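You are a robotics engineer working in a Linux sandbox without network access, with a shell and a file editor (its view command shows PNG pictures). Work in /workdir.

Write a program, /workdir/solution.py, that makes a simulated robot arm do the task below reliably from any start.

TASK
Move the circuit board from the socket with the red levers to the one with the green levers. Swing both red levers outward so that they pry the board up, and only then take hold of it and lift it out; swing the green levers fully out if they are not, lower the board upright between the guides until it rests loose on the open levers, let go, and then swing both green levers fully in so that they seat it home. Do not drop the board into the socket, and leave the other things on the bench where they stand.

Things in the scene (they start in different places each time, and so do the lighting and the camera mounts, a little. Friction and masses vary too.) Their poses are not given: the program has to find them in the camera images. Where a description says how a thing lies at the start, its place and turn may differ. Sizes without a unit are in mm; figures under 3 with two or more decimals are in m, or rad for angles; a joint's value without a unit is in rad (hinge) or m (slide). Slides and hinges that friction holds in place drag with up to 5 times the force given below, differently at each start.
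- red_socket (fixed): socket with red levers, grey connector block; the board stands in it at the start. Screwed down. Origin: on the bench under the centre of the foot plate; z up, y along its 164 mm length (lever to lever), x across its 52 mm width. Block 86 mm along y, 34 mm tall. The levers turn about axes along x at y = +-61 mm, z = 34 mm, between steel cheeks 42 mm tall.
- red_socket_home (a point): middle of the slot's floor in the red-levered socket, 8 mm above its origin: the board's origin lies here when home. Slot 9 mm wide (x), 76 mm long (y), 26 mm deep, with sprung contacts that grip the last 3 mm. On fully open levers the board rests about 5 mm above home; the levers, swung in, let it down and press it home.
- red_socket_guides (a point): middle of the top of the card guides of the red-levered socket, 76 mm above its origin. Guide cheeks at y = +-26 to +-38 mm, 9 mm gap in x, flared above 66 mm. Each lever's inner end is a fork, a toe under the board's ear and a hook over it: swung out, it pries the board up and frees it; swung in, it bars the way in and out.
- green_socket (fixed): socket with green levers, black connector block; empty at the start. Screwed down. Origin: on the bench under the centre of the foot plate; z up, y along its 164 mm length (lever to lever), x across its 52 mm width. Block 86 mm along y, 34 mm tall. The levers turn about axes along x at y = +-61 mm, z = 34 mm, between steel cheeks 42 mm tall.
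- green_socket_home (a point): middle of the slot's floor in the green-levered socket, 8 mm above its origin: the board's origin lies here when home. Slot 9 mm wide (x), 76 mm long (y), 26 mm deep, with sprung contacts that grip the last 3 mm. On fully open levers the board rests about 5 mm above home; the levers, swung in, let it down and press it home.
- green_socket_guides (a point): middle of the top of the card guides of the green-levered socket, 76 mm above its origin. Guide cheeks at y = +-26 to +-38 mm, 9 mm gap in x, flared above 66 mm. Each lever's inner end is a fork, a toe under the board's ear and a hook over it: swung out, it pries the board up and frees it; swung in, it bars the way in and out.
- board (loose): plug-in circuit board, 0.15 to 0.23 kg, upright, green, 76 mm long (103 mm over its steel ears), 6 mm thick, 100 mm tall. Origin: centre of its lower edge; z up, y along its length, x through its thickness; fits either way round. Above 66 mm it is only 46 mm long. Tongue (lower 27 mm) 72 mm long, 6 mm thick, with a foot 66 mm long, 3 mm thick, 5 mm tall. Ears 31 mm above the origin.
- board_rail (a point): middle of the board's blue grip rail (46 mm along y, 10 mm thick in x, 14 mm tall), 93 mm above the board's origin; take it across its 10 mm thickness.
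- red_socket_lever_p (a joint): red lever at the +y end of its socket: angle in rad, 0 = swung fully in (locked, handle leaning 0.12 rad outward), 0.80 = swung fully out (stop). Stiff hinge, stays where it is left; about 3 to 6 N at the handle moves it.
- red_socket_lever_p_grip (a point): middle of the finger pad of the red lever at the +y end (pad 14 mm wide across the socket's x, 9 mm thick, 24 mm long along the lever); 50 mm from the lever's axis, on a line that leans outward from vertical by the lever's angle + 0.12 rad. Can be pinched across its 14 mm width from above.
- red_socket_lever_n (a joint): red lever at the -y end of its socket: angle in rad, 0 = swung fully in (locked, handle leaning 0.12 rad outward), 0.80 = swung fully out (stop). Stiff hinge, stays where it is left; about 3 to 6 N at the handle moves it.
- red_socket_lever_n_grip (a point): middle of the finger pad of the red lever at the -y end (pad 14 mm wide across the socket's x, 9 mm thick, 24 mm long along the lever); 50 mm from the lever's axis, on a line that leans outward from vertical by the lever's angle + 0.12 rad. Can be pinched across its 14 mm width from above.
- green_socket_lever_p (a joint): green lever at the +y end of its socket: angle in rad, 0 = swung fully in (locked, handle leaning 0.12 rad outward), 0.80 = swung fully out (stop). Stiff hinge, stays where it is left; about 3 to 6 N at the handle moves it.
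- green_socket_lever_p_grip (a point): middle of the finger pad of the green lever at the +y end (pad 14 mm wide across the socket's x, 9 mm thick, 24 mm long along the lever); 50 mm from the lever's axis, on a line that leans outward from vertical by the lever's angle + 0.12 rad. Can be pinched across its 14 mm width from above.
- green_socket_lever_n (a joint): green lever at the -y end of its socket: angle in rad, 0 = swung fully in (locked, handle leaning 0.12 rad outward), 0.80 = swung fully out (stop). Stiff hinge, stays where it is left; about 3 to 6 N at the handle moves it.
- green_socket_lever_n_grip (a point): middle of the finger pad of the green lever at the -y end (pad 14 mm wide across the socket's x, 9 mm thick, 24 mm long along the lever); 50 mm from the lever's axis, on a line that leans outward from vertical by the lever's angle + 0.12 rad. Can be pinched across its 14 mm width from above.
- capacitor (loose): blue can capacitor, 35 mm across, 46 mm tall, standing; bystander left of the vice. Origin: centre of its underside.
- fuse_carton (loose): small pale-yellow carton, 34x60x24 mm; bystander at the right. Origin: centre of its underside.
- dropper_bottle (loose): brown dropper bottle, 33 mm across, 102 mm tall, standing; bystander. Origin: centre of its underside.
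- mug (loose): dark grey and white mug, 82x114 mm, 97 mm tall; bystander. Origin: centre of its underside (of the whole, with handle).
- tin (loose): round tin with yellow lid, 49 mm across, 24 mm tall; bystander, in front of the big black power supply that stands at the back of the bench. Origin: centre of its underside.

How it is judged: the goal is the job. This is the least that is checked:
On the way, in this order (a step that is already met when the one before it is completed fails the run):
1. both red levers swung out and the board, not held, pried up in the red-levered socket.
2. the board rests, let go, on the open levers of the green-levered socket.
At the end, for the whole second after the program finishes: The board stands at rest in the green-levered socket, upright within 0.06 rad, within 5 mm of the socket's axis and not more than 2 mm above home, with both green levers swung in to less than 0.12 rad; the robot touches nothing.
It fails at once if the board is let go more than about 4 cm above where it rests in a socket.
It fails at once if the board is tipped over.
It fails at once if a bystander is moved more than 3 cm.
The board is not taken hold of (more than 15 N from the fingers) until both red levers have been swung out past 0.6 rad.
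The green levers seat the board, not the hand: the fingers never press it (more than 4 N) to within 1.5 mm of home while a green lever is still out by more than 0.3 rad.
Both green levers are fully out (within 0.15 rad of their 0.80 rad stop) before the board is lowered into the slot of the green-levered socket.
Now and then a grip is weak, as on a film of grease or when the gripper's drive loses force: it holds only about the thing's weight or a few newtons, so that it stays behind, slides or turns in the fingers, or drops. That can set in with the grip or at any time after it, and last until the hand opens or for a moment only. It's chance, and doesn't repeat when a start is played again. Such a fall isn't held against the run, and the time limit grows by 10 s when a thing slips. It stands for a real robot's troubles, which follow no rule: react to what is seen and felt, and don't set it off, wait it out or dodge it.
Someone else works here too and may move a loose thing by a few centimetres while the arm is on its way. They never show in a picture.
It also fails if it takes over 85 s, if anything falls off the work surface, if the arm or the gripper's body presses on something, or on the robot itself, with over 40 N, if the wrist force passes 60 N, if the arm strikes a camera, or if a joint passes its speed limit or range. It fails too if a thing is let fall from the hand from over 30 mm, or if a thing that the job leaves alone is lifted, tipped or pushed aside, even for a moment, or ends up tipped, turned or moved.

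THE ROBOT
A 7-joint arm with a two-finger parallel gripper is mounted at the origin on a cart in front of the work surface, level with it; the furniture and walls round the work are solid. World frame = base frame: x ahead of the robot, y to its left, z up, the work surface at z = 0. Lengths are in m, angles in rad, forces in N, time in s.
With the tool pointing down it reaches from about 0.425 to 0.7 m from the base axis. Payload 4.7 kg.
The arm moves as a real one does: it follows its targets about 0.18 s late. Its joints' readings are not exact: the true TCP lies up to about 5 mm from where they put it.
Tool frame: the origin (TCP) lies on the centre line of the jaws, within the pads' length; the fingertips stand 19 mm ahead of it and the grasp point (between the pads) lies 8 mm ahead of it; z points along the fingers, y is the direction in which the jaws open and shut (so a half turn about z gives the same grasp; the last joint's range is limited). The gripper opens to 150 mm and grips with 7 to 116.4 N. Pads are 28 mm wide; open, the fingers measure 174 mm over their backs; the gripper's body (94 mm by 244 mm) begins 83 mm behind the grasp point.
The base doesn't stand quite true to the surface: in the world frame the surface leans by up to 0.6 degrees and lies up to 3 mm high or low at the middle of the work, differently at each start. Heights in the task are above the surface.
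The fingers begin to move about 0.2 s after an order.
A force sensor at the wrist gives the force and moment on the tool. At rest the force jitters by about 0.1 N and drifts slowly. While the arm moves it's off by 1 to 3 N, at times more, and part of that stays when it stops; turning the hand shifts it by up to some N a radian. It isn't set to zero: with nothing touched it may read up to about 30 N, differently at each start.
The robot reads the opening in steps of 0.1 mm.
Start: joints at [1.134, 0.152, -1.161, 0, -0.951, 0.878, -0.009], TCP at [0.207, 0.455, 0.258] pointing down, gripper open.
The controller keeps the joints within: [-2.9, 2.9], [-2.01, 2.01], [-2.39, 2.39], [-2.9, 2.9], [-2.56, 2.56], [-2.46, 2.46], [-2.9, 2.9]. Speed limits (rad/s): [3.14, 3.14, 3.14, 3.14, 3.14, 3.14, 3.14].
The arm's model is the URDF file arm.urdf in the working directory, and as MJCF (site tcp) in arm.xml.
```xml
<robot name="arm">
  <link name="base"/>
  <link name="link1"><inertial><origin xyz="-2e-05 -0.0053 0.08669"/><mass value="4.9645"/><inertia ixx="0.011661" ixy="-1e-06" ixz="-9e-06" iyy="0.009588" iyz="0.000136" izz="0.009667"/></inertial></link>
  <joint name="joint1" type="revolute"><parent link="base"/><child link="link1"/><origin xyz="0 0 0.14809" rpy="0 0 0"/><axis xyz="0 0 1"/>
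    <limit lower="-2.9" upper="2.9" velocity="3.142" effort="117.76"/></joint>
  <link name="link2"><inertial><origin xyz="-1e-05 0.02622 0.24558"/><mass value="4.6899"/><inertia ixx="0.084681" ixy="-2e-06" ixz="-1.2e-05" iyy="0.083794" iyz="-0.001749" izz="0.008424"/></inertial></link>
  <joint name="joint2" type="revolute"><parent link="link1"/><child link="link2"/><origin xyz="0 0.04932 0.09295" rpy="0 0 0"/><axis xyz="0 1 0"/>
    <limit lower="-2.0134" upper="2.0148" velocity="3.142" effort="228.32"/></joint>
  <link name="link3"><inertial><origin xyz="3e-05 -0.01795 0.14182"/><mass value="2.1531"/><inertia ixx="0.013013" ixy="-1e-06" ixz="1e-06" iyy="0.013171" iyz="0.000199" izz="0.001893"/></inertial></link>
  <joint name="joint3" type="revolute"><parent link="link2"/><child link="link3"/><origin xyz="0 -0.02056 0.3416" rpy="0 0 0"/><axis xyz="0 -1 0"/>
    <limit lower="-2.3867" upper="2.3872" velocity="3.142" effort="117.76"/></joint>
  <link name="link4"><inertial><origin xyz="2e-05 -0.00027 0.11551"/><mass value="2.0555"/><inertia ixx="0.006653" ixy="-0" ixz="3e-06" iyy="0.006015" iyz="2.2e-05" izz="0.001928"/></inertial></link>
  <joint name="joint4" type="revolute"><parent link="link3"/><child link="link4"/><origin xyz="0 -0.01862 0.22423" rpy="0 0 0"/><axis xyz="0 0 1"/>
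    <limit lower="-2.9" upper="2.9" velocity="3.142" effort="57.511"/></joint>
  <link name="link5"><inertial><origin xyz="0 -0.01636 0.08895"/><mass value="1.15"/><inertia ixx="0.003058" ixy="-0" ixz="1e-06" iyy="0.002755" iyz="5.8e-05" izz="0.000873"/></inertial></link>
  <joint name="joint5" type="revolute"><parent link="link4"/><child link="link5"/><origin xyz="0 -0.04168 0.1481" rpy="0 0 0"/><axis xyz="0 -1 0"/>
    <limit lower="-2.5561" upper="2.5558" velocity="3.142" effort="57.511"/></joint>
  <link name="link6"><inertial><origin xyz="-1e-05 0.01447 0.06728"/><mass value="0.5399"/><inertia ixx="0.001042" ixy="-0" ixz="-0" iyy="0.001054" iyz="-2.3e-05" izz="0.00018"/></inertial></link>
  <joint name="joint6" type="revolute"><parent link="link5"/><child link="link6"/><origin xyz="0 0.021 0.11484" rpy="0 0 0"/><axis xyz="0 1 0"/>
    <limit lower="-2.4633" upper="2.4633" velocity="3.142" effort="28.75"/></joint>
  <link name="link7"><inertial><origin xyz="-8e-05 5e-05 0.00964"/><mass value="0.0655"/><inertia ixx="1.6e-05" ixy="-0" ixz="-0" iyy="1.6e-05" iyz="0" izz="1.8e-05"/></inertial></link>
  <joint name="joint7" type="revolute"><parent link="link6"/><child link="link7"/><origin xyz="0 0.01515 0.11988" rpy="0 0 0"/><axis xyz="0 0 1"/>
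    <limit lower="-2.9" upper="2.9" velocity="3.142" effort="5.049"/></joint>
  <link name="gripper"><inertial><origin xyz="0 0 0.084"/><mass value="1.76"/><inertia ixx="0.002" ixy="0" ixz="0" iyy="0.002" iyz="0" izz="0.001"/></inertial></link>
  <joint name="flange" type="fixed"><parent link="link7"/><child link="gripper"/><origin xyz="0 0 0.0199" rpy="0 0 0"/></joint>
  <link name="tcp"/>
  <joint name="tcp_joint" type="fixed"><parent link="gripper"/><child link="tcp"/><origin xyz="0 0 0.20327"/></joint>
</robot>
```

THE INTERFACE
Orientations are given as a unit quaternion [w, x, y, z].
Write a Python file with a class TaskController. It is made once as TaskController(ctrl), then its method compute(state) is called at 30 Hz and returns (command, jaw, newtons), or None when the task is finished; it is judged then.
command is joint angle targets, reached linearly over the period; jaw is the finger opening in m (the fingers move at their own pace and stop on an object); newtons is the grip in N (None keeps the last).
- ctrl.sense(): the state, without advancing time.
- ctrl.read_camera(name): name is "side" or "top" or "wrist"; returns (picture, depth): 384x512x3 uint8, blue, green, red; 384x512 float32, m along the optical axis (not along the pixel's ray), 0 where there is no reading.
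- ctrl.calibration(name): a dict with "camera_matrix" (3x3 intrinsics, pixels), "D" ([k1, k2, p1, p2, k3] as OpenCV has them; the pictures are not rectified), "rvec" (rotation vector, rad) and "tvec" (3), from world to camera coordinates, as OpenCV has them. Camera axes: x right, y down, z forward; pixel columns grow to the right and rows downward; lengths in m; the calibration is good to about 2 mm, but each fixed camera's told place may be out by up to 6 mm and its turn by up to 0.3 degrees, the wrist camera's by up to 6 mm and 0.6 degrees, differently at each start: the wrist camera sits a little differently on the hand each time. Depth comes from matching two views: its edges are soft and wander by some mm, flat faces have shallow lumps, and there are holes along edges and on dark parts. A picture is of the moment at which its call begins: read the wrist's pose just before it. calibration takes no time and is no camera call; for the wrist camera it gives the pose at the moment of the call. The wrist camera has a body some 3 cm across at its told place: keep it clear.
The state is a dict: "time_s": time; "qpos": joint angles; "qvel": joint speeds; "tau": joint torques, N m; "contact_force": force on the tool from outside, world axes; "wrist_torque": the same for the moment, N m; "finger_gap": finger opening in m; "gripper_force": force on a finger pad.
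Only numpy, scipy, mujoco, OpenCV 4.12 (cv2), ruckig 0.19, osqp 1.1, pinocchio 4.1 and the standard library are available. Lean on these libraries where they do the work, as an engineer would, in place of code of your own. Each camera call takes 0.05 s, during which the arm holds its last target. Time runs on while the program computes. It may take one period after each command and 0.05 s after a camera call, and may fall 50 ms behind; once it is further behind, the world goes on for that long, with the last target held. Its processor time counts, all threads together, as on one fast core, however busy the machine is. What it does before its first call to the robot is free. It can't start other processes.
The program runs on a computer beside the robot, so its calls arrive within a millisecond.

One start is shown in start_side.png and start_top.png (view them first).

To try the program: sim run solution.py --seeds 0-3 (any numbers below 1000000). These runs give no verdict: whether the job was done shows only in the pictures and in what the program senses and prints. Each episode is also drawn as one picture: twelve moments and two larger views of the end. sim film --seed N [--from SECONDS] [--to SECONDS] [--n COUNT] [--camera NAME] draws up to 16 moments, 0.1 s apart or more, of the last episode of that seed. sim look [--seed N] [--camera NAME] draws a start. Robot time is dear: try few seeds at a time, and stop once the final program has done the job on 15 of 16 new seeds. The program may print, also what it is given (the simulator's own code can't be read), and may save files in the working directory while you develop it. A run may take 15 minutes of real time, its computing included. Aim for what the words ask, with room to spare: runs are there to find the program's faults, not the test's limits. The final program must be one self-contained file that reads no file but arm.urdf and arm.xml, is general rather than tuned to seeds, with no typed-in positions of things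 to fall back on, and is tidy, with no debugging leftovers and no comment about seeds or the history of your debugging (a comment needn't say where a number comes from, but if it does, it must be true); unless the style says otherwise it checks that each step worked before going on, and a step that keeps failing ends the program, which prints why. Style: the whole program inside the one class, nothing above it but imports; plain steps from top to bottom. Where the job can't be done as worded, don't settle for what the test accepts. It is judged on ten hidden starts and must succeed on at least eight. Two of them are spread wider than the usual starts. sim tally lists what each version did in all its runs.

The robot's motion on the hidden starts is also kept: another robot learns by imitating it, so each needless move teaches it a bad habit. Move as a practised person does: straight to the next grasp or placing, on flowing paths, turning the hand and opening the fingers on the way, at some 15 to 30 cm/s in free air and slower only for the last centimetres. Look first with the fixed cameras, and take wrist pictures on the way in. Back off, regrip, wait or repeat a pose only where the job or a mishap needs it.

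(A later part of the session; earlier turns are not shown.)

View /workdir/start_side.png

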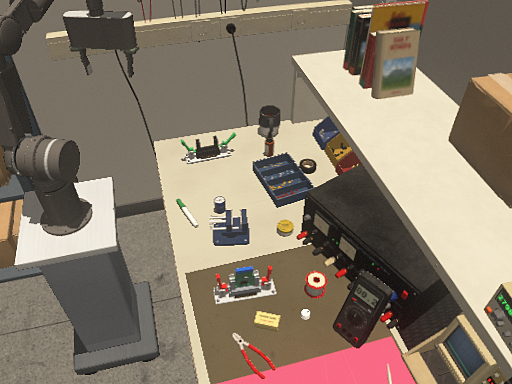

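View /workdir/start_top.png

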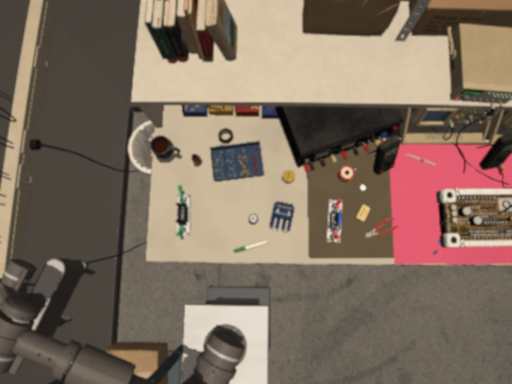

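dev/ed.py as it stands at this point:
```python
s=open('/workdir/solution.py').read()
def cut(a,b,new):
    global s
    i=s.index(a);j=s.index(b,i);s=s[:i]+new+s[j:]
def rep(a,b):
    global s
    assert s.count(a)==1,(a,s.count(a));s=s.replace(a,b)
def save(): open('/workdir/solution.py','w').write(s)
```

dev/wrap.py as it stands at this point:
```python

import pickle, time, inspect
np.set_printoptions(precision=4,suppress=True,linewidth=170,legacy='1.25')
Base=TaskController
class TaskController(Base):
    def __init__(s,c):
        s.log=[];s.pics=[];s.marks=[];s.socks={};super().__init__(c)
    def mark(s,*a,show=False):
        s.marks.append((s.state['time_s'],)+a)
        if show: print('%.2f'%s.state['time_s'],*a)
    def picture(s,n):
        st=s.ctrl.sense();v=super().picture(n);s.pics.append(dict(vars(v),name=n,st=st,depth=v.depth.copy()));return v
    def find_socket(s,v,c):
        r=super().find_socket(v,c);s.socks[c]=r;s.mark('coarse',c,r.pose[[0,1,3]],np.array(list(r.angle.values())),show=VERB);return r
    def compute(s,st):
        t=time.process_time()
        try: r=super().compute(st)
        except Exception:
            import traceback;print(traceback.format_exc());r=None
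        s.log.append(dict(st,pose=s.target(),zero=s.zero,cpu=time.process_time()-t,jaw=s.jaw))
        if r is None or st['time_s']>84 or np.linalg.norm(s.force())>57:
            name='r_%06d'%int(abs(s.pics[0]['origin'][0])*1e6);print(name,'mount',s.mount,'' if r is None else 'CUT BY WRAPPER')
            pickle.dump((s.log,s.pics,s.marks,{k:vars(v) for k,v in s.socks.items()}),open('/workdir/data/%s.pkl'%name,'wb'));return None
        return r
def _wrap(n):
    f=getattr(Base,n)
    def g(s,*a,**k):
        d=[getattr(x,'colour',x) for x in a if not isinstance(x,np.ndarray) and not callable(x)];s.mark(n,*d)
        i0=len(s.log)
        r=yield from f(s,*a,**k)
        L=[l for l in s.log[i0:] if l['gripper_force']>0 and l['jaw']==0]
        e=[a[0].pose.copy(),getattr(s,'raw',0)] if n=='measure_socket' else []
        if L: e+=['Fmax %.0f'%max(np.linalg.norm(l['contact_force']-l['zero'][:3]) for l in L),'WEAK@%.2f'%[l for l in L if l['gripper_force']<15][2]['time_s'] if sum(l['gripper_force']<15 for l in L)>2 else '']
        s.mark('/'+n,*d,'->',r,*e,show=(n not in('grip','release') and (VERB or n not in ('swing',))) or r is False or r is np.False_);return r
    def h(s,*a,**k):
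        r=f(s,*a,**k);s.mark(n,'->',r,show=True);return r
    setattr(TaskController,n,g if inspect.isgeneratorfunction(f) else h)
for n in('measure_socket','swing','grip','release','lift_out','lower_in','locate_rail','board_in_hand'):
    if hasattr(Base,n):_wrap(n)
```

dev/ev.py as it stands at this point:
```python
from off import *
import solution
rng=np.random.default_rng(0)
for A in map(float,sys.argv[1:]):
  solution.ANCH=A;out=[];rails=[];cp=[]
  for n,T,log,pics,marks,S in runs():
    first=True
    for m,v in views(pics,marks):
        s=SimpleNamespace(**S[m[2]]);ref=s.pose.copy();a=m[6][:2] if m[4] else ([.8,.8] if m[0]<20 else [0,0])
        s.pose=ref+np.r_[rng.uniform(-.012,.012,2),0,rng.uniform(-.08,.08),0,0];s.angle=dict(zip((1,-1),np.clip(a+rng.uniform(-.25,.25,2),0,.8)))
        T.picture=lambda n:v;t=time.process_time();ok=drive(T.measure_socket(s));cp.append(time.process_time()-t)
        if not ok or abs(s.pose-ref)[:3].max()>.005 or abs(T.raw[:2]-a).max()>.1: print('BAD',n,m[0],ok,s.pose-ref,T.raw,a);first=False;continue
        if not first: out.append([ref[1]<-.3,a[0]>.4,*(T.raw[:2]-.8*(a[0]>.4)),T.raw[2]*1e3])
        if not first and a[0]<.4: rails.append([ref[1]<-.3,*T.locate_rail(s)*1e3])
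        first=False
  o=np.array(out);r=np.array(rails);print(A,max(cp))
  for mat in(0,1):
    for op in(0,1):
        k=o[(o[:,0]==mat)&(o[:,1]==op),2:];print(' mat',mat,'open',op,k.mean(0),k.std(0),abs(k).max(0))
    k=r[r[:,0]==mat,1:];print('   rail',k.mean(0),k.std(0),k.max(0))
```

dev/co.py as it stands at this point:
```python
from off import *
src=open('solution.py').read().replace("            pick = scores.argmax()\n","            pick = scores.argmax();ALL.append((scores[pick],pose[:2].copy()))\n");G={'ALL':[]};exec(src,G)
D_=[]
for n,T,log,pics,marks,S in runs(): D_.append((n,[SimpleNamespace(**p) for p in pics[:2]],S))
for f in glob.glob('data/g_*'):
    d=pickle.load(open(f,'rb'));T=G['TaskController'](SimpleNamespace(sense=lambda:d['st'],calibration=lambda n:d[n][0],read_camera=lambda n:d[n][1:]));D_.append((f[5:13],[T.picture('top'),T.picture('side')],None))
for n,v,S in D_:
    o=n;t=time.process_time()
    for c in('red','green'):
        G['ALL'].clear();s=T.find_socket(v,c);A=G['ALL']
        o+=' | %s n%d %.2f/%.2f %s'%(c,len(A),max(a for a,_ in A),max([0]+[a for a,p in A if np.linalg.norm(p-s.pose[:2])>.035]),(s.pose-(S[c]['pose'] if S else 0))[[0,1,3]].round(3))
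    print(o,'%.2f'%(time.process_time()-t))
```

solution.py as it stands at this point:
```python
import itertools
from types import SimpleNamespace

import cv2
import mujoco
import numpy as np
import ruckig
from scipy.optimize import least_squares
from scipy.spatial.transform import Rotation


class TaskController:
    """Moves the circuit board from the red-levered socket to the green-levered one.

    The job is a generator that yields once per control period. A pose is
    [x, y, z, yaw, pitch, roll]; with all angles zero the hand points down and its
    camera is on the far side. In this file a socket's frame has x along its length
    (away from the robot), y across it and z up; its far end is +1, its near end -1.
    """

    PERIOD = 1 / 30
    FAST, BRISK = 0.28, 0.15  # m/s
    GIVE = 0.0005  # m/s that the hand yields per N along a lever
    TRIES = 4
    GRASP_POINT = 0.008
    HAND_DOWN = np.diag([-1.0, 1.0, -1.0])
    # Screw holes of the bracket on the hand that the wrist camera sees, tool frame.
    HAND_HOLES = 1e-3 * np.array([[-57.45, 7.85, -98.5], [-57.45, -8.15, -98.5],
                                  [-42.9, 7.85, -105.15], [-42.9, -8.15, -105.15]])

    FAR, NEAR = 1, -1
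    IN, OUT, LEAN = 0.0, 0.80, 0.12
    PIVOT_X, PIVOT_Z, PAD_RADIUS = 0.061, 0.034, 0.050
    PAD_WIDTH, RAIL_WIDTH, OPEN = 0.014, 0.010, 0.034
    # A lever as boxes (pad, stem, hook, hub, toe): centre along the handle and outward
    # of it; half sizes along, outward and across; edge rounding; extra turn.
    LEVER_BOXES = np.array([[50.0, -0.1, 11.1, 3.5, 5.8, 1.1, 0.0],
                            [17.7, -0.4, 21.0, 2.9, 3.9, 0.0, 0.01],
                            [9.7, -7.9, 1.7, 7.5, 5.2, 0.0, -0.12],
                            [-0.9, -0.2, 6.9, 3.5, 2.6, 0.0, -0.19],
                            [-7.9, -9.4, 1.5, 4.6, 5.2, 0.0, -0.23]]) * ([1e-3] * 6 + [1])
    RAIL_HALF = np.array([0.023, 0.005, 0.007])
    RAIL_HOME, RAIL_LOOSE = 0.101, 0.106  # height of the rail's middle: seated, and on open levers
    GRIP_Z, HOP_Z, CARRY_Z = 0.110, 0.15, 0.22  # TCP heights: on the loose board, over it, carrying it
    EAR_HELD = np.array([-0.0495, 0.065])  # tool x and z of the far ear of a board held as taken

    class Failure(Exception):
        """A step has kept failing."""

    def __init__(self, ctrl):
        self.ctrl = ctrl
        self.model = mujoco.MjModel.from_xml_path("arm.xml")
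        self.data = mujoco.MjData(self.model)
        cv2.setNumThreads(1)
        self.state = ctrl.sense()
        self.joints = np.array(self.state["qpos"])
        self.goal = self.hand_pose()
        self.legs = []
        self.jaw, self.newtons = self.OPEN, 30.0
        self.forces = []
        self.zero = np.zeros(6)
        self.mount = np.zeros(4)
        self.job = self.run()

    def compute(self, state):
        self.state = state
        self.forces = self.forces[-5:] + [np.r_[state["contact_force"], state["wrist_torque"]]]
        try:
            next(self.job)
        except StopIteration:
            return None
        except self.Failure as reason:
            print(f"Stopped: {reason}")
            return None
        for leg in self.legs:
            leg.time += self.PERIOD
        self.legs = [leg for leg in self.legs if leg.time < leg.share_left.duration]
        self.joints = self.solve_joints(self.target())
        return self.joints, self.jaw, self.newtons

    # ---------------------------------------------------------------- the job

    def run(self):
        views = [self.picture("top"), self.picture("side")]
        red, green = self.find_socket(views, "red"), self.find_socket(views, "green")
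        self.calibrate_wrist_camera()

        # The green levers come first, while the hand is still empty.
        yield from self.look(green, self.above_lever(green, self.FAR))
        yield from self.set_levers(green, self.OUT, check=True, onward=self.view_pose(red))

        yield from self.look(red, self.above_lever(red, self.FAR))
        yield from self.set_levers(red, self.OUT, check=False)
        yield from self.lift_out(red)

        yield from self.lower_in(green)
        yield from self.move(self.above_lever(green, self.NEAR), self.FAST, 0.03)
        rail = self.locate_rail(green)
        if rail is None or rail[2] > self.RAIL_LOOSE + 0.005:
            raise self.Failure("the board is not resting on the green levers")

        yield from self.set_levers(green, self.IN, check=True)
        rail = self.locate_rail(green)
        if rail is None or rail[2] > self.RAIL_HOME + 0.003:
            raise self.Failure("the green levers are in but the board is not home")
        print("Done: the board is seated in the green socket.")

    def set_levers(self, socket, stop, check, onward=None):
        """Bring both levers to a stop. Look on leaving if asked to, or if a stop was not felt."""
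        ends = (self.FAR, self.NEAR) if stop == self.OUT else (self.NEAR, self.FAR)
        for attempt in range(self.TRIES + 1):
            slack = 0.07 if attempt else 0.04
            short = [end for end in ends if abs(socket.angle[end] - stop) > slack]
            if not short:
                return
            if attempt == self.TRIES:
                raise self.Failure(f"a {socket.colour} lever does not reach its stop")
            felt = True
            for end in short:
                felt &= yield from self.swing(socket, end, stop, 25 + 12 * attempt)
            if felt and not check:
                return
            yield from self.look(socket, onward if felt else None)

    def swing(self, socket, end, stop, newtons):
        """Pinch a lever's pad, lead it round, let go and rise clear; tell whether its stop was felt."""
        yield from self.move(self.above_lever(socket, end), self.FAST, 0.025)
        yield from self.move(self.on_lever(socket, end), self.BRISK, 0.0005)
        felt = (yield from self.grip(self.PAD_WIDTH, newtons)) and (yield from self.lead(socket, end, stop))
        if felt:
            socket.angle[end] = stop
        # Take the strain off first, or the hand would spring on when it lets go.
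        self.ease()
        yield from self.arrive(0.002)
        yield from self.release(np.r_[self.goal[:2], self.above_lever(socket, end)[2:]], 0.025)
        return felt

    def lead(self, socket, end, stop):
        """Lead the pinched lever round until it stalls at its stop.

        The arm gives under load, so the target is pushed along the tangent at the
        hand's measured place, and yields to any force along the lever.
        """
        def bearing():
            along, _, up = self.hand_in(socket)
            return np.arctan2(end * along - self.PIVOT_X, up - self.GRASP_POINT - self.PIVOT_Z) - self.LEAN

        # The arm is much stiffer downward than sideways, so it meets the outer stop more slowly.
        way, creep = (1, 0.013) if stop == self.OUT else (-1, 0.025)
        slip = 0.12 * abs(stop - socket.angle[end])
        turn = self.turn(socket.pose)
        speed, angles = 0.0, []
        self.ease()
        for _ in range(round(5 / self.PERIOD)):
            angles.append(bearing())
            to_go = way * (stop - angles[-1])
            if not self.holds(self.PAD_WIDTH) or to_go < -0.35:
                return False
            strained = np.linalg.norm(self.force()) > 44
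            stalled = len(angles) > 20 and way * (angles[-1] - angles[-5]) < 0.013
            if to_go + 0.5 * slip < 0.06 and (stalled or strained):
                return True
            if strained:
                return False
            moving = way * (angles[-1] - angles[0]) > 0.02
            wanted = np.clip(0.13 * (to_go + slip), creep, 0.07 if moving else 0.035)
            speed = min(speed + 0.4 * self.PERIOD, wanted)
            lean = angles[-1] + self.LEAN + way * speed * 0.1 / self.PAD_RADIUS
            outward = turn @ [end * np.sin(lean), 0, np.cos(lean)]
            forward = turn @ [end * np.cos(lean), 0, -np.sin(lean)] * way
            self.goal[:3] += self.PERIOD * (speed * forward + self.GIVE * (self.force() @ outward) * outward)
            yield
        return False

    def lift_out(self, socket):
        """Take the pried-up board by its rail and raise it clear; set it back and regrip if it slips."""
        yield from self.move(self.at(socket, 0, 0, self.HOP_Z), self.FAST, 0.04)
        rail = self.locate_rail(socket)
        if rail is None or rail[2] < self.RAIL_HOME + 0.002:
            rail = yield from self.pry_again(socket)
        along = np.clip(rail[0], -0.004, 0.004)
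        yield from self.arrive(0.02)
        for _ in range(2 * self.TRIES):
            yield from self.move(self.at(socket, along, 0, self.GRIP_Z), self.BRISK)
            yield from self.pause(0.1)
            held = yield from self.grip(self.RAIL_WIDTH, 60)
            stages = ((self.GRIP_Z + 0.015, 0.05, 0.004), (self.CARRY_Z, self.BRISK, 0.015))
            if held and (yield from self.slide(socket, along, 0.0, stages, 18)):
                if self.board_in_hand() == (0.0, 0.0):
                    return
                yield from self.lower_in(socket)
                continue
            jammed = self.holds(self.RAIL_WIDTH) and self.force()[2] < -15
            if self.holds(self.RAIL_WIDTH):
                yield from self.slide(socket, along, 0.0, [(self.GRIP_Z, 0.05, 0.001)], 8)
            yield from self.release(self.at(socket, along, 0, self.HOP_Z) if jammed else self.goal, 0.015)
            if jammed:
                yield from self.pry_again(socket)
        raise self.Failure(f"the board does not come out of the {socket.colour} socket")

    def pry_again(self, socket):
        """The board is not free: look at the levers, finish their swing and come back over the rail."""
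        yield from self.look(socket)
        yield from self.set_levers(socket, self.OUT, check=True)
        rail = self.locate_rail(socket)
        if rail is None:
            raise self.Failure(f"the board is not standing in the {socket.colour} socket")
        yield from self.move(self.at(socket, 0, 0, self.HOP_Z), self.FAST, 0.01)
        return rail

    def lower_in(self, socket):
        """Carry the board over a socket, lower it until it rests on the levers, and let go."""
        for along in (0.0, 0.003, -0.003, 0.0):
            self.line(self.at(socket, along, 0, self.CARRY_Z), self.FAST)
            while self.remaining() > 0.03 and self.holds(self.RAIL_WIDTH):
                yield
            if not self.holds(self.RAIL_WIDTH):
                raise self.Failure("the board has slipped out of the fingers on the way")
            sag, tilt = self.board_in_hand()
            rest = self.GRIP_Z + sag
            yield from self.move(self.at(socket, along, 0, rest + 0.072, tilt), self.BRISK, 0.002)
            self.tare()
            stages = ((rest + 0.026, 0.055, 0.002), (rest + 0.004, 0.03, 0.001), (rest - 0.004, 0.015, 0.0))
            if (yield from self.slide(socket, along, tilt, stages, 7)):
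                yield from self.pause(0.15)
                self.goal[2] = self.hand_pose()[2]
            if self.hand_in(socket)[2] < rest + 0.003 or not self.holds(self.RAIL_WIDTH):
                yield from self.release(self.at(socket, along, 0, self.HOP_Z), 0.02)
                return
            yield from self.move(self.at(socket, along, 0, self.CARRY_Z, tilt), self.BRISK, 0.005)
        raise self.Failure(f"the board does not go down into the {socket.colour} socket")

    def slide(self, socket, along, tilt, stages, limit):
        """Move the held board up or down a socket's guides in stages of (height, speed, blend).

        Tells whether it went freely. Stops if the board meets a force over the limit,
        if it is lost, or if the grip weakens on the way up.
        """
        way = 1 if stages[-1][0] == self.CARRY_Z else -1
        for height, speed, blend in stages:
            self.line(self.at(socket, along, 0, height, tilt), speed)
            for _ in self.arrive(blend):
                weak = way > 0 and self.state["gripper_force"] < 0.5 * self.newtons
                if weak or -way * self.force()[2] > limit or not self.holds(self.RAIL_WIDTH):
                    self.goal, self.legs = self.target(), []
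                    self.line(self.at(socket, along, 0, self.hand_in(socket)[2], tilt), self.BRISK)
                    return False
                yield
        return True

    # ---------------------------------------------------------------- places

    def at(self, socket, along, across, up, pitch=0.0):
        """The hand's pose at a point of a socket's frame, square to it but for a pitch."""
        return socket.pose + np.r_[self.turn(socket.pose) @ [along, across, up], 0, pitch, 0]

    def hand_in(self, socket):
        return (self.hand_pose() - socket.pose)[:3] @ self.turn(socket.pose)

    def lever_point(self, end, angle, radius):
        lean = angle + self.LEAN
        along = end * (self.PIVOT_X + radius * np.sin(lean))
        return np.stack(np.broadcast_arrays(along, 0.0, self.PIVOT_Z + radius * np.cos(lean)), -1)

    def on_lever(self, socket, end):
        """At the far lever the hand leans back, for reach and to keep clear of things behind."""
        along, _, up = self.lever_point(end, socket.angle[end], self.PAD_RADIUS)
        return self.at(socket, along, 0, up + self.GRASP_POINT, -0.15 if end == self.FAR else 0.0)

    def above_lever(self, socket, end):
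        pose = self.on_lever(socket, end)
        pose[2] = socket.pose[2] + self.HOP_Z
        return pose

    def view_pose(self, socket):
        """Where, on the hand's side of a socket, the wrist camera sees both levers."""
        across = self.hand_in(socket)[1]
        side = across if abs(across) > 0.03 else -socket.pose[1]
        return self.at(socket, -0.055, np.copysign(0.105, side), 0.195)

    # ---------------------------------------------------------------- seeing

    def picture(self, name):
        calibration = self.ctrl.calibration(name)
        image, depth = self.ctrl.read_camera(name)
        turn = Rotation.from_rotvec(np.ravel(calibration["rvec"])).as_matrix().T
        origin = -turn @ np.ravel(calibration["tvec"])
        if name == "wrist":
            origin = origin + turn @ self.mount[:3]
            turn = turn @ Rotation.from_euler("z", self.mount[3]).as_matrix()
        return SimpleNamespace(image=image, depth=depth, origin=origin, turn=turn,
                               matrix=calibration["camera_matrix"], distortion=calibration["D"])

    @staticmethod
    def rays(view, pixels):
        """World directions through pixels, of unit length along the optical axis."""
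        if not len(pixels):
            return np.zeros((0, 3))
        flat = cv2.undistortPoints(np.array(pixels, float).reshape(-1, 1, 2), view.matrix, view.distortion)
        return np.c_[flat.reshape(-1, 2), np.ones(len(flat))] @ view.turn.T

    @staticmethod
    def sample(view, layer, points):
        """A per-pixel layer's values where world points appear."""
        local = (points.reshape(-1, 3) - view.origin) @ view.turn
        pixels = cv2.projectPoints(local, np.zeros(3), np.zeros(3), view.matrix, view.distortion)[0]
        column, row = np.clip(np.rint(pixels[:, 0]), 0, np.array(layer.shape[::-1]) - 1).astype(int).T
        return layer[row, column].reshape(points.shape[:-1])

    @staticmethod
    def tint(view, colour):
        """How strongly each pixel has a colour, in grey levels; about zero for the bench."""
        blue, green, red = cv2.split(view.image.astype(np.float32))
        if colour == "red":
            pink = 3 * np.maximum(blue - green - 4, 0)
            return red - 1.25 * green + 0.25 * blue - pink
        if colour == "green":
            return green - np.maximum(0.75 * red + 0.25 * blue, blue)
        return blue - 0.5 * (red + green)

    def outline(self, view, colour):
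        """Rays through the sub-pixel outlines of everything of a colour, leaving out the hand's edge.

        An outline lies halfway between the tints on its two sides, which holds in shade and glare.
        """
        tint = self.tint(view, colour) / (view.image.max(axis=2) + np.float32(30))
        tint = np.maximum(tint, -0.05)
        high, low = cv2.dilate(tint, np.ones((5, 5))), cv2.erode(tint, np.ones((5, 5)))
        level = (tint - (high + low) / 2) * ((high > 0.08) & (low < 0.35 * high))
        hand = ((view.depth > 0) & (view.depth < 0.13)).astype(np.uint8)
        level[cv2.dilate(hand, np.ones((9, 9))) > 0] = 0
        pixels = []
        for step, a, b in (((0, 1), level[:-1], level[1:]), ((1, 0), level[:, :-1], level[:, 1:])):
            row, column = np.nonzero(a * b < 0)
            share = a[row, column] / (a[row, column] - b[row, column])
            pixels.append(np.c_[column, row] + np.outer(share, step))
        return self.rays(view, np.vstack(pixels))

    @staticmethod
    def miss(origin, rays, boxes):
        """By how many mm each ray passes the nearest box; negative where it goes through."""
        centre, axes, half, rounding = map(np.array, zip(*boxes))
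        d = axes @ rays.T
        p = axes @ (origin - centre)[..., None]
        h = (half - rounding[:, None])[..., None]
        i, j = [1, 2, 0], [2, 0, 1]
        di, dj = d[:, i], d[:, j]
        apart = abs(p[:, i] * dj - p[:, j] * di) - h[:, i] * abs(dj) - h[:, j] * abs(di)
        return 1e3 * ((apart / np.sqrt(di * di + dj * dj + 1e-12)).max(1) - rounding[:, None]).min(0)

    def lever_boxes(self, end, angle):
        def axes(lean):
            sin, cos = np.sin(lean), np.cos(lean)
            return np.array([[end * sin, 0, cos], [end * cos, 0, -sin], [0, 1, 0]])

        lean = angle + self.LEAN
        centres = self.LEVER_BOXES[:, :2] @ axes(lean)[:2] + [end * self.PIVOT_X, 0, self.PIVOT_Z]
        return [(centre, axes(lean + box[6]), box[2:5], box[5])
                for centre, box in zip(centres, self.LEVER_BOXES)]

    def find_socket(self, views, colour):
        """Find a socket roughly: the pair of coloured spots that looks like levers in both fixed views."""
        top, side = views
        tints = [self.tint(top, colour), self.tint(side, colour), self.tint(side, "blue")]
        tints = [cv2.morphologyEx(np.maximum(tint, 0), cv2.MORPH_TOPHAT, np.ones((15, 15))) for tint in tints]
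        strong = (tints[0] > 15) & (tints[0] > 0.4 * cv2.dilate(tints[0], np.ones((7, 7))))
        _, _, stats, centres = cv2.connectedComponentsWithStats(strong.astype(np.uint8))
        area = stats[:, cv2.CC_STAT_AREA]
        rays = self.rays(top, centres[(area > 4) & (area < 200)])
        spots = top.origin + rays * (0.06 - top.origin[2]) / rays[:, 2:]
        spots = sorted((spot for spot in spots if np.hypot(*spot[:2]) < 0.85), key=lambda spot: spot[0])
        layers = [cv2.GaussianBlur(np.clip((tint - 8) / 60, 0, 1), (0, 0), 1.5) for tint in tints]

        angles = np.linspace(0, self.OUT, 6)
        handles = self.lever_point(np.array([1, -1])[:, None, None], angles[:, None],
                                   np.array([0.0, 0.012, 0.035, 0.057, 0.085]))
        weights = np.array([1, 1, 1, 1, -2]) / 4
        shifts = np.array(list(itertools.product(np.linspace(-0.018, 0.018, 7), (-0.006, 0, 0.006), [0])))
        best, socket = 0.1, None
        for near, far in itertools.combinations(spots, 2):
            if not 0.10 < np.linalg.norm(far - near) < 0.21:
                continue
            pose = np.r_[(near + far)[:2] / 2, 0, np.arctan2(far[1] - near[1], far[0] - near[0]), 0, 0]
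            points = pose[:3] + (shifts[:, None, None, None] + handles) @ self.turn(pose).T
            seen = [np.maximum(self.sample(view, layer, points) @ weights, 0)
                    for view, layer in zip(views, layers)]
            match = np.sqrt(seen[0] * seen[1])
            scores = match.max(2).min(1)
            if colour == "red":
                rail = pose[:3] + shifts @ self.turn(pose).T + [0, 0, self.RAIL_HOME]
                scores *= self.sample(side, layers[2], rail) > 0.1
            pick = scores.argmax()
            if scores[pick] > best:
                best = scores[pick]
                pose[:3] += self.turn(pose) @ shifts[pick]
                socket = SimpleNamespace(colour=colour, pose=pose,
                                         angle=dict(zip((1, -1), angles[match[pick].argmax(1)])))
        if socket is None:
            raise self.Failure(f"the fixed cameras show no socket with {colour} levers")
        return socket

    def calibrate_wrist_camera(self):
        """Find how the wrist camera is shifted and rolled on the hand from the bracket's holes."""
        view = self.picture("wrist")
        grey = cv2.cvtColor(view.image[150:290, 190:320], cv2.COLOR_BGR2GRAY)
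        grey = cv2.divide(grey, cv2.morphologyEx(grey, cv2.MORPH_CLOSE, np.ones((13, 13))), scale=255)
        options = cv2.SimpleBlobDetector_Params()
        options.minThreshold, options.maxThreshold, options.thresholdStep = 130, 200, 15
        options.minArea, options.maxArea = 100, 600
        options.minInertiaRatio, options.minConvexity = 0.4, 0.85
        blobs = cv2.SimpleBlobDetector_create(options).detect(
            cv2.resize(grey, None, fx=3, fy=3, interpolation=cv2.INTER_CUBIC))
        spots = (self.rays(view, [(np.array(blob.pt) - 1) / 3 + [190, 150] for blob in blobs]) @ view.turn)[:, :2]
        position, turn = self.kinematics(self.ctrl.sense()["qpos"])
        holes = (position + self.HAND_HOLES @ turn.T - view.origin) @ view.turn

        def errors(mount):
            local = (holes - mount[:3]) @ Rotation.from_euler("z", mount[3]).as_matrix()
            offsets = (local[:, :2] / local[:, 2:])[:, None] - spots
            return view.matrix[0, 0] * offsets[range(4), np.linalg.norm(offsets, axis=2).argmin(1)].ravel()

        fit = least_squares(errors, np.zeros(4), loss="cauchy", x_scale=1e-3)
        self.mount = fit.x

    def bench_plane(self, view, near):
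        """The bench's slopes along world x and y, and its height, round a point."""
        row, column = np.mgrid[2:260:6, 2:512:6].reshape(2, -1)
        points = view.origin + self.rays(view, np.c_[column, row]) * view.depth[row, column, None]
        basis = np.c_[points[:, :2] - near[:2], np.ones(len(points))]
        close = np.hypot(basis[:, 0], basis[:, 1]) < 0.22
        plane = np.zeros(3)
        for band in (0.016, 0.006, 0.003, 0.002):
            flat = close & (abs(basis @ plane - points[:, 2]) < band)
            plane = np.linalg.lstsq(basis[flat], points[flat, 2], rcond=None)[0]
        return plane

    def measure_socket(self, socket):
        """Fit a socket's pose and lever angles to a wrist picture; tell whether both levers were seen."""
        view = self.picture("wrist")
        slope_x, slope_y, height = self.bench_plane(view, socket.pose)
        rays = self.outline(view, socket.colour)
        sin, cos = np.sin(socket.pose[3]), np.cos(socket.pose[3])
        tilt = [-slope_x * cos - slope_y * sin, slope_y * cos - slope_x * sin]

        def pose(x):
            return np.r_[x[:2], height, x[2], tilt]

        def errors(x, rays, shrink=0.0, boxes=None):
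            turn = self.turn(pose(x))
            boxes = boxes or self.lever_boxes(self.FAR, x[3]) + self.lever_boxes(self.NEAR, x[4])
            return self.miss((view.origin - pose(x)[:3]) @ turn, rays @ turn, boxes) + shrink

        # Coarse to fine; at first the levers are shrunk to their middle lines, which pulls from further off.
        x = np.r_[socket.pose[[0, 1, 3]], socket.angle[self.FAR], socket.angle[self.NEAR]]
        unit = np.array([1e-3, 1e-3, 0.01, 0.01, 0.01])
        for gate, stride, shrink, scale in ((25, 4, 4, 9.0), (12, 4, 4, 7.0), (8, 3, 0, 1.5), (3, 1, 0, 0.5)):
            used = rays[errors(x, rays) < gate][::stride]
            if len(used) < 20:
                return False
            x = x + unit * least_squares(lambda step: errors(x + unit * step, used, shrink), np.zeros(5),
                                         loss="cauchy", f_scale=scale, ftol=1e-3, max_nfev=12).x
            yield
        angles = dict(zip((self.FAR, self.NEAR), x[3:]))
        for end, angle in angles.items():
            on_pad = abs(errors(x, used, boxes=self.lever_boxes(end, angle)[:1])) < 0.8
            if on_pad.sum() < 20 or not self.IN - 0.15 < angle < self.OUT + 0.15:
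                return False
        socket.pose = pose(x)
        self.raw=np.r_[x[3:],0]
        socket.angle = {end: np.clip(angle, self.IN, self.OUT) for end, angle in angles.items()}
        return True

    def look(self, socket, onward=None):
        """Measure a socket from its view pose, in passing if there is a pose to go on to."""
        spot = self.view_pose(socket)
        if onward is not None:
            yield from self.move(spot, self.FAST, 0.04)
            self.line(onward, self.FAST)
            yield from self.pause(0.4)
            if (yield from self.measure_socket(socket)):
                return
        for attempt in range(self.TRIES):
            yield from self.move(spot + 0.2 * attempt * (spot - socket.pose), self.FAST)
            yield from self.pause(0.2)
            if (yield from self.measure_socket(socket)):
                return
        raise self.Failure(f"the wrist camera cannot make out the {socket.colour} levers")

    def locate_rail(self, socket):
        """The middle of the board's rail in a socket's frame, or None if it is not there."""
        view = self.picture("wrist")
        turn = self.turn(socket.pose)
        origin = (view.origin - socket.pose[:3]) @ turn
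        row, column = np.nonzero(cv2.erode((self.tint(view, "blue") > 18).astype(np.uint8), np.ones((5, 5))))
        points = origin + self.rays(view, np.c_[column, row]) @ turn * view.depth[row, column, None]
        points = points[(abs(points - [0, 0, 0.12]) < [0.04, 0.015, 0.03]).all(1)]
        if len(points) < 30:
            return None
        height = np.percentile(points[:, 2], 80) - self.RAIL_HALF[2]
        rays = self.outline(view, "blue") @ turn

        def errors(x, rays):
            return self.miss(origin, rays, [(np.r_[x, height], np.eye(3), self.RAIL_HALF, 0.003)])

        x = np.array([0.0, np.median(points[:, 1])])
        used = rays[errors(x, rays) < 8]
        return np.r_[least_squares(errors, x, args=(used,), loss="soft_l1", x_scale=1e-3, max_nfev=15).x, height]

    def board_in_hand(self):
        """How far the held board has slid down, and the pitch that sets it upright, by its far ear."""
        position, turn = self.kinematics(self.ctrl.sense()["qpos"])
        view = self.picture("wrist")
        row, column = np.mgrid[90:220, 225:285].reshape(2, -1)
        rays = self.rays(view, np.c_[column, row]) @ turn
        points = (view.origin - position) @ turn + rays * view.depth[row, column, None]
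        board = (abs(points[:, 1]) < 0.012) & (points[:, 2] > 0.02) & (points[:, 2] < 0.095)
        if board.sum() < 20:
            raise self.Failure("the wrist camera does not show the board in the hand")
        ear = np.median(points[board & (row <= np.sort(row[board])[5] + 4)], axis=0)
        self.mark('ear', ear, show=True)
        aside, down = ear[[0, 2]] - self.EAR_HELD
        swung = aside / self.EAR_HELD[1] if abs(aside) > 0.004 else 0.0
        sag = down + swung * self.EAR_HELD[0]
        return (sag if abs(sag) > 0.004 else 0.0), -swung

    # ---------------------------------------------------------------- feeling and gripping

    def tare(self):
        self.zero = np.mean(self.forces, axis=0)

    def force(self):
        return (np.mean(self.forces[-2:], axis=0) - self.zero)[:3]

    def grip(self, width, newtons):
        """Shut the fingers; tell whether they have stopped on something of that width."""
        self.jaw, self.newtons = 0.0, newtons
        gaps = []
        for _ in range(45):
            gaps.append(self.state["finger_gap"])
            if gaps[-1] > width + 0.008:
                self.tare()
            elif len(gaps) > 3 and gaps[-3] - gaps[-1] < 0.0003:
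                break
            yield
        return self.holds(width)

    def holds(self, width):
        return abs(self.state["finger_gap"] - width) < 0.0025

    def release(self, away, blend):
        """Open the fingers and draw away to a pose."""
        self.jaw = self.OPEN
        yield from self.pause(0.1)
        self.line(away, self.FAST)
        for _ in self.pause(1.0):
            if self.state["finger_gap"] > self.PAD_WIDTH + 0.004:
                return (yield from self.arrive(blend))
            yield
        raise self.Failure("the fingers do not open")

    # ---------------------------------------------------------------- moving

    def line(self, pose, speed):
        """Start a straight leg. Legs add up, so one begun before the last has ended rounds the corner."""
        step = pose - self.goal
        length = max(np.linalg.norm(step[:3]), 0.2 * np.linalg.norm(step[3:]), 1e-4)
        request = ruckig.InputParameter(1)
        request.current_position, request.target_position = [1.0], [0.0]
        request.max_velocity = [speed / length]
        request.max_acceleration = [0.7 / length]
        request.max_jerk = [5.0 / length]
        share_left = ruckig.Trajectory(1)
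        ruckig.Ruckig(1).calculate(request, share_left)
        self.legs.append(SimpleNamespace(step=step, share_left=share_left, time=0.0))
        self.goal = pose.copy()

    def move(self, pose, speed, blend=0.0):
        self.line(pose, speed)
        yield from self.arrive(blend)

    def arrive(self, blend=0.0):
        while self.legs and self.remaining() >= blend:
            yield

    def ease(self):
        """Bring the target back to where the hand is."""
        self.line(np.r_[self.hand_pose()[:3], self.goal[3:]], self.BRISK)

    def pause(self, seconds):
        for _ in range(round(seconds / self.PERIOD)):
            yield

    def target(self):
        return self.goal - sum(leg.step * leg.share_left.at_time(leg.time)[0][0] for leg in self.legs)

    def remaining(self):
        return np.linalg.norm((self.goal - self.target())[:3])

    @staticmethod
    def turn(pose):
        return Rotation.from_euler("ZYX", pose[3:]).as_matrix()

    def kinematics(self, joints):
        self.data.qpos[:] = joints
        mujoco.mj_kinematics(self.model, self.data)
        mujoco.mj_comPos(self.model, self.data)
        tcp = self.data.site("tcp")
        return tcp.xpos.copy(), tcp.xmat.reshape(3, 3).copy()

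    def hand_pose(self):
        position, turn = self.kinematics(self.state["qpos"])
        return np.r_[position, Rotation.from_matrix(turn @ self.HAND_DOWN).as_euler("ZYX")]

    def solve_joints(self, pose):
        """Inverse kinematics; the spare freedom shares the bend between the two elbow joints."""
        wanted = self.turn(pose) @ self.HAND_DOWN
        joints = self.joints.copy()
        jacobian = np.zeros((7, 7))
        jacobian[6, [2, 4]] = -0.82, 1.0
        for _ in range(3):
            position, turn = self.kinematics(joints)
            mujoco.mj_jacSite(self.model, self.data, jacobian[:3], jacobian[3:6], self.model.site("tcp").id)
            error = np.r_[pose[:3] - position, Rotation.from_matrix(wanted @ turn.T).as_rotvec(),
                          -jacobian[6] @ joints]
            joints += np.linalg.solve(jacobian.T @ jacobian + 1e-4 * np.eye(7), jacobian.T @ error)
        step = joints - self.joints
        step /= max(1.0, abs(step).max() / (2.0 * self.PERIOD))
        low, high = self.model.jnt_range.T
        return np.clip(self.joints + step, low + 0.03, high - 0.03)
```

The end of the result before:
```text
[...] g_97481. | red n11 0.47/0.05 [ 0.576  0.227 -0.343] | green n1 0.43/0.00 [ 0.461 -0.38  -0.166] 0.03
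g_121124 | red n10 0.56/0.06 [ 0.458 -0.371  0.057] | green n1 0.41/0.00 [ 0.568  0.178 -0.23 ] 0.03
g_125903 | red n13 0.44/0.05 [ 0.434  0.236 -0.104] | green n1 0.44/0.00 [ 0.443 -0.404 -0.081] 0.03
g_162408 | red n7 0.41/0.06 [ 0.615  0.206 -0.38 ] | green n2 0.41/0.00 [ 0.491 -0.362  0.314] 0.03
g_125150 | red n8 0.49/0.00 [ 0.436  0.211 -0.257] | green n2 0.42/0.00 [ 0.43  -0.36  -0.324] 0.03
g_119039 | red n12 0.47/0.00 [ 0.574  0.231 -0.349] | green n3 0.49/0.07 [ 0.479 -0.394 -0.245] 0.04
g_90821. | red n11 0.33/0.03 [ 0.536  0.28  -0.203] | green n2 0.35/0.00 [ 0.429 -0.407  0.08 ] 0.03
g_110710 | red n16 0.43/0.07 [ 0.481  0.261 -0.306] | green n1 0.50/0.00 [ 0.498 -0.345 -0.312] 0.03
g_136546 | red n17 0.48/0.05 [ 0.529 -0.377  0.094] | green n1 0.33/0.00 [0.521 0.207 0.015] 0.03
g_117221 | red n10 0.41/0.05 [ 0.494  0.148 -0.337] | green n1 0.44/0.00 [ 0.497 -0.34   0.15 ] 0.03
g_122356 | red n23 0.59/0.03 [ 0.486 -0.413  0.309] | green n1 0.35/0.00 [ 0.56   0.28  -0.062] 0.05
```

```bash
cd /workdir/dev; python3 - <<'E'
from ed import *
cut("    def find_socket","    def calibrate_wrist",'''    def colour_layer(self, view, colour):
        """From 0 to 1, softened: where a picture has a colour."""
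        return cv2.GaussianBlur(np.clip((self.tint(view, colour) - 8) / 50, 0, 1), (0, 0), 1.5)

    def lever_match(self, view, layer, pose, shifts):
        """How well a layer shows a lever, by shift of the socket, end (far, near) and trial angle."""
        radii, weights = np.array([0.0, 0.012, 0.035, 0.057, 0.085]), np.array([1, 1, 1, 1, -2]) / 4
        ends = np.array([self.FAR, self.NEAR])
        handles = self.lever_point(ends[:, None, None], self.TRIAL_ANGLES[:, None], radii)
        points = pose[:3] + (shifts[..., None, None, None, :] + handles) @ self.turn(pose).T
        return np.maximum(self.sample(view, layer, points) @ weights, 0)

    def find_socket(self, top, side, colour):
        """Find a socket roughly: two spots that look like levers in both fixed views.

        Between them must be the board's blue rail (red socket) or the black block (green socket).
        """
        tint = self.tint(top, colour)
        strong = (tint > 15) & (tint > 0.4 * cv2.dilate(tint, np.ones((7, 7))))
        _, _, stats, centres = cv2.connectedComponentsWithStats(strong.astype(np.uint8))
        area = stats[:, cv2.CC_STAT_AREA]
        rays = self.rays(top, centres[(area > 4) & (area < 200)])
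        spots = top.origin + rays * (0.06 - top.origin[2]) / rays[:, 2:]
        spots = sorted((spot for spot in spots if np.hypot(*spot[:2]) < 0.85), key=lambda spot: spot[0])

        top_layer, side_layer = self.colour_layer(top, colour), self.colour_layer(side, colour)
        if colour == "red":
            middle_layer, middle = self.colour_layer(side, "blue"), [0, 0, self.RAIL_HOME]
        else:
            middle_layer, middle = 1 - cv2.blur(side.image[..., 1], (5, 5)) / 255, [0, 0, 0.025]
        shifts = np.array(list(itertools.product(np.linspace(-0.018, 0.018, 7), (-0.006, 0, 0.006), [0])))
        best, socket = 0.06, None
        for near, far in itertools.combinations(spots, 2):
            if not 0.10 < np.linalg.norm(far - near) < 0.21:
                continue
            pose = np.r_[(near + far)[:2] / 2, 0, np.arctan2(far[1] - near[1], far[0] - near[0]), 0, 0]
            match = np.sqrt(self.lever_match(top, top_layer, pose, shifts)
                            * self.lever_match(side, side_layer, pose, shifts))
            origins = pose[:3] + shifts @ self.turn(pose).T
            scores = match.max(2).min(1) * self.sample(side, middle_layer, origins + middle)
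            pick = scores.argmax()
            if scores[pick] > best:
                best = scores[pick]
                angles = dict(zip((self.FAR, self.NEAR), self.TRIAL_ANGLES[match[pick].argmax(1)]))
                socket = SimpleNamespace(colour=colour, pose=np.r_[origins[pick], pose[3:]], angle=angles)
        if socket is None:
            raise self.Failure(f"the fixed cameras show no socket with {colour} levers")
        return socket

''')
cut("        views = [self","        self.calibrate_wrist",'''        top, side = self.picture("top"), self.picture("side")
        red, green = self.find_socket(top, side, "red"), self.find_socket(top, side, "green")
''')
rep("    PIVOT_X, PIVOT_Z,","    TRIAL_ANGLES = np.linspace(IN, OUT, 7)\n    PIVOT_X, PIVOT_Z,")
rep("    def measure_socket(",'''    def search_levers(self, view, socket):
        """Search round a socket's supposed place; gives x, y, yaw and the two lever angles."""
        along, across = np.mgrid[-0.028:0.029:0.004, -0.028:0.029:0.004]
        shifts = np.dstack([along, across, 0 * along])
        match = self.lever_match(view, self.colour_layer(view, socket.colour), socket.pose, shifts)
        row = match.max((1, 3)).prod(1).argmax()
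        far, near = shifts[row, match[row].max(2).argmax(0)]
        origin = socket.pose[:3] + self.turn(socket.pose) @ (far + near) / 2
        yaw = socket.pose[3] + (far - near)[1] / 0.15
        return np.r_[origin[:2], yaw, self.TRIAL_ANGLES[match[row].max(0).argmax(1)]]

    def measure_socket(''')
rep("        x = np.r_[socket.pose[[0, 1, 3]], socket.angle[self.FAR], socket.angle[self.NEAR]]\n","        yield\n        x = self.search_levers(view, socket)\n")
rep("((25, 4, 4, 9.0), (12, 4, 4, 7.0), (8, 3, 0, 1.5), (3, 1, 0, 0.5))","((10, 3, 4, 7.0), (6, 2, 0, 1.5), (3, 1, 0, 0.5))")
rep("            used = rays[errors(x, rays) < gate]","            yield\n            used = rays[errors(x, rays) < gate]")
rep("max_nfev=12).x\n            yield\n","max_nfev=12).x\n")
save()
E
sed -i 's/uniform(-.012,.012,2)/uniform(-.02,.02,2)/' ev.py; sed -i 's/find_socket(v,c)/find_socket(*v,c)/' co.py; sed -i 's/def find_socket(s,v,c)/def find_socket(s,v,w,c)/;s/find_socket(v,c)/find_socket(v,w,c)/' wrap.py
python3 ev.py 1 2 3 4 5 6| grep -v -e '^ ' ; python3 ev.py 1; python3 co.py | sed 's/\[[^]]*\]//g' | paste - -
```

```text
1.0 0.09471467199999939
2.0 0.07635770799999975
3.0 0.058292841000000095
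4.0 0.10475594500000085
5.0 0.09175667099999885
6.0 0.10624393599999848
1.0 0.09730098200000015
 mat 0 open 0 [0.0027 0.0032 0.    ] [0.0062 0.0051 0.    ] [0.0146 0.0109 0.    ]
 mat 0 open 1 [ 0.0115 -0.0026  0.    ] [0.0096 0.0102 0.    ] [0.0251 0.0156 0.    ]
   rail [  0.3137  -0.0118 101.4839] [0.3778 0.5979 0.2948] [  0.9619   1.0976 102.001 ]
 mat 1 open 0 [-0.0015 -0.0128  0.    ] [0.006  0.0065 0.    ] [0.019  0.0244 0.    ]
 mat 1 open 1 [-0.0122 -0.0235  0.    ] [0.0082 0.0136 0.    ] [0.0237 0.0462 0.    ]
   rail [ 0.2509 -0.3502 99.349 ] [0.4052 0.5764 0.4936] [  1.019    0.717  100.3634]
322486 | red n13 0.53/0.02  | green n1 0.41/0.00  0.05	318973 | red n14 0.35/0.03  | green n1 0.40/0.00  0.05
329945 | red n10 0.33/0.02  | green n1 0.36/0.00  0.04	345748 | red n10 0.40/0.00  | green n3 0.44/0.04  0.04
329938 | red n18 0.49/0.00  | green n1 0.32/0.00  0.05	312122 | red n13 0.53/0.00  | green n1 0.36/0.00  0.04
314973 | red n9 0.50/0.01  | green n2 0.38/0.01  0.04	317414 | red n8 0.41/0.02  | green n1 0.48/0.00  0.03
293073 | red n15 0.50/0.02  | green n2 0.24/0.02  0.05	328941 | red n9 0.27/0.01  | green n1 0.50/0.00  0.04
316627 | red n8 0.36/0.01  | green n1 0.33/0.00  0.03	299118 | red n13 0.55/0.01  | green n2 0.29/0.00  0.05
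309123 | red n16 0.10/0.01  | green n1 0.24/0.00  0.05	301887 | red n9 0.34/0.01  | green n1 0.26/0.00  0.03
g_120129 | red n13 0.52/0.00  | green n1 0.35/0.00  0.03	g_103690 | red n30 0.41/0.06  | green n1 0.33/0.00  0.06
g_145627 | red n10 0.34/0.02  | green n1 0.37/0.00  0.03	g_140067 | red n16 0.59/0.02  | green n2 0.39/0.04  0.05
g_151870 | red n13 0.58/0.02  | green n1 0.38/0.00  0.04	g_146299 | red n10 0.49/0.01  | green n1 0.41/0.00  0.03
g_152173 | red n8 0.36/0.02  | green n1 0.38/0.00  0.03	g_133621 | red n10 0.30/0.00  | green n1 0.36/0.00  0.03
g_123199 | red n10 0.52/0.00  | green n1 0.32/0.00  0.04	g_153192 | red n10 0.27/0.02  | green n2 0.37/0.00  0.04
g_161087 | red n11 0.47/0.02  | green n1 0.46/0.00  0.04	g_97481. | red n12 0.24/0.02  | green n1 0.42/0.00  0.05
g_121124 | red n12 0.54/0.02  | green n1 0.41/0.00  0.04	g_125903 | red n9 0.39/0.02  | green n1 0.43/0.00  0.04
g_162408 | red n10 0.29/0.02  | green n2 0.37/0.00  0.04	g_125150 | red n4 0.46/0.00  | green n2 0.43/0.00  0.03
g_119039 | red n10 0.40/0.00  | green n3 0.44/0.04  0.04	g_90821. | red n10 0.11/0.01  | green n2 0.27/0.00  0.04
g_110710 | red n13 0.35/0.03  | green n1 0.40/0.00  0.05	g_136546 | red n15 0.33/0.02  | green n1 0.33/0.00  0.05
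g_117221 | red n10 0.38/0.02  | green n1 0.42/0.00  0.04	g_122356 | red n17 0.42/0.01  | green n1 0.33/0.00  0.05
```

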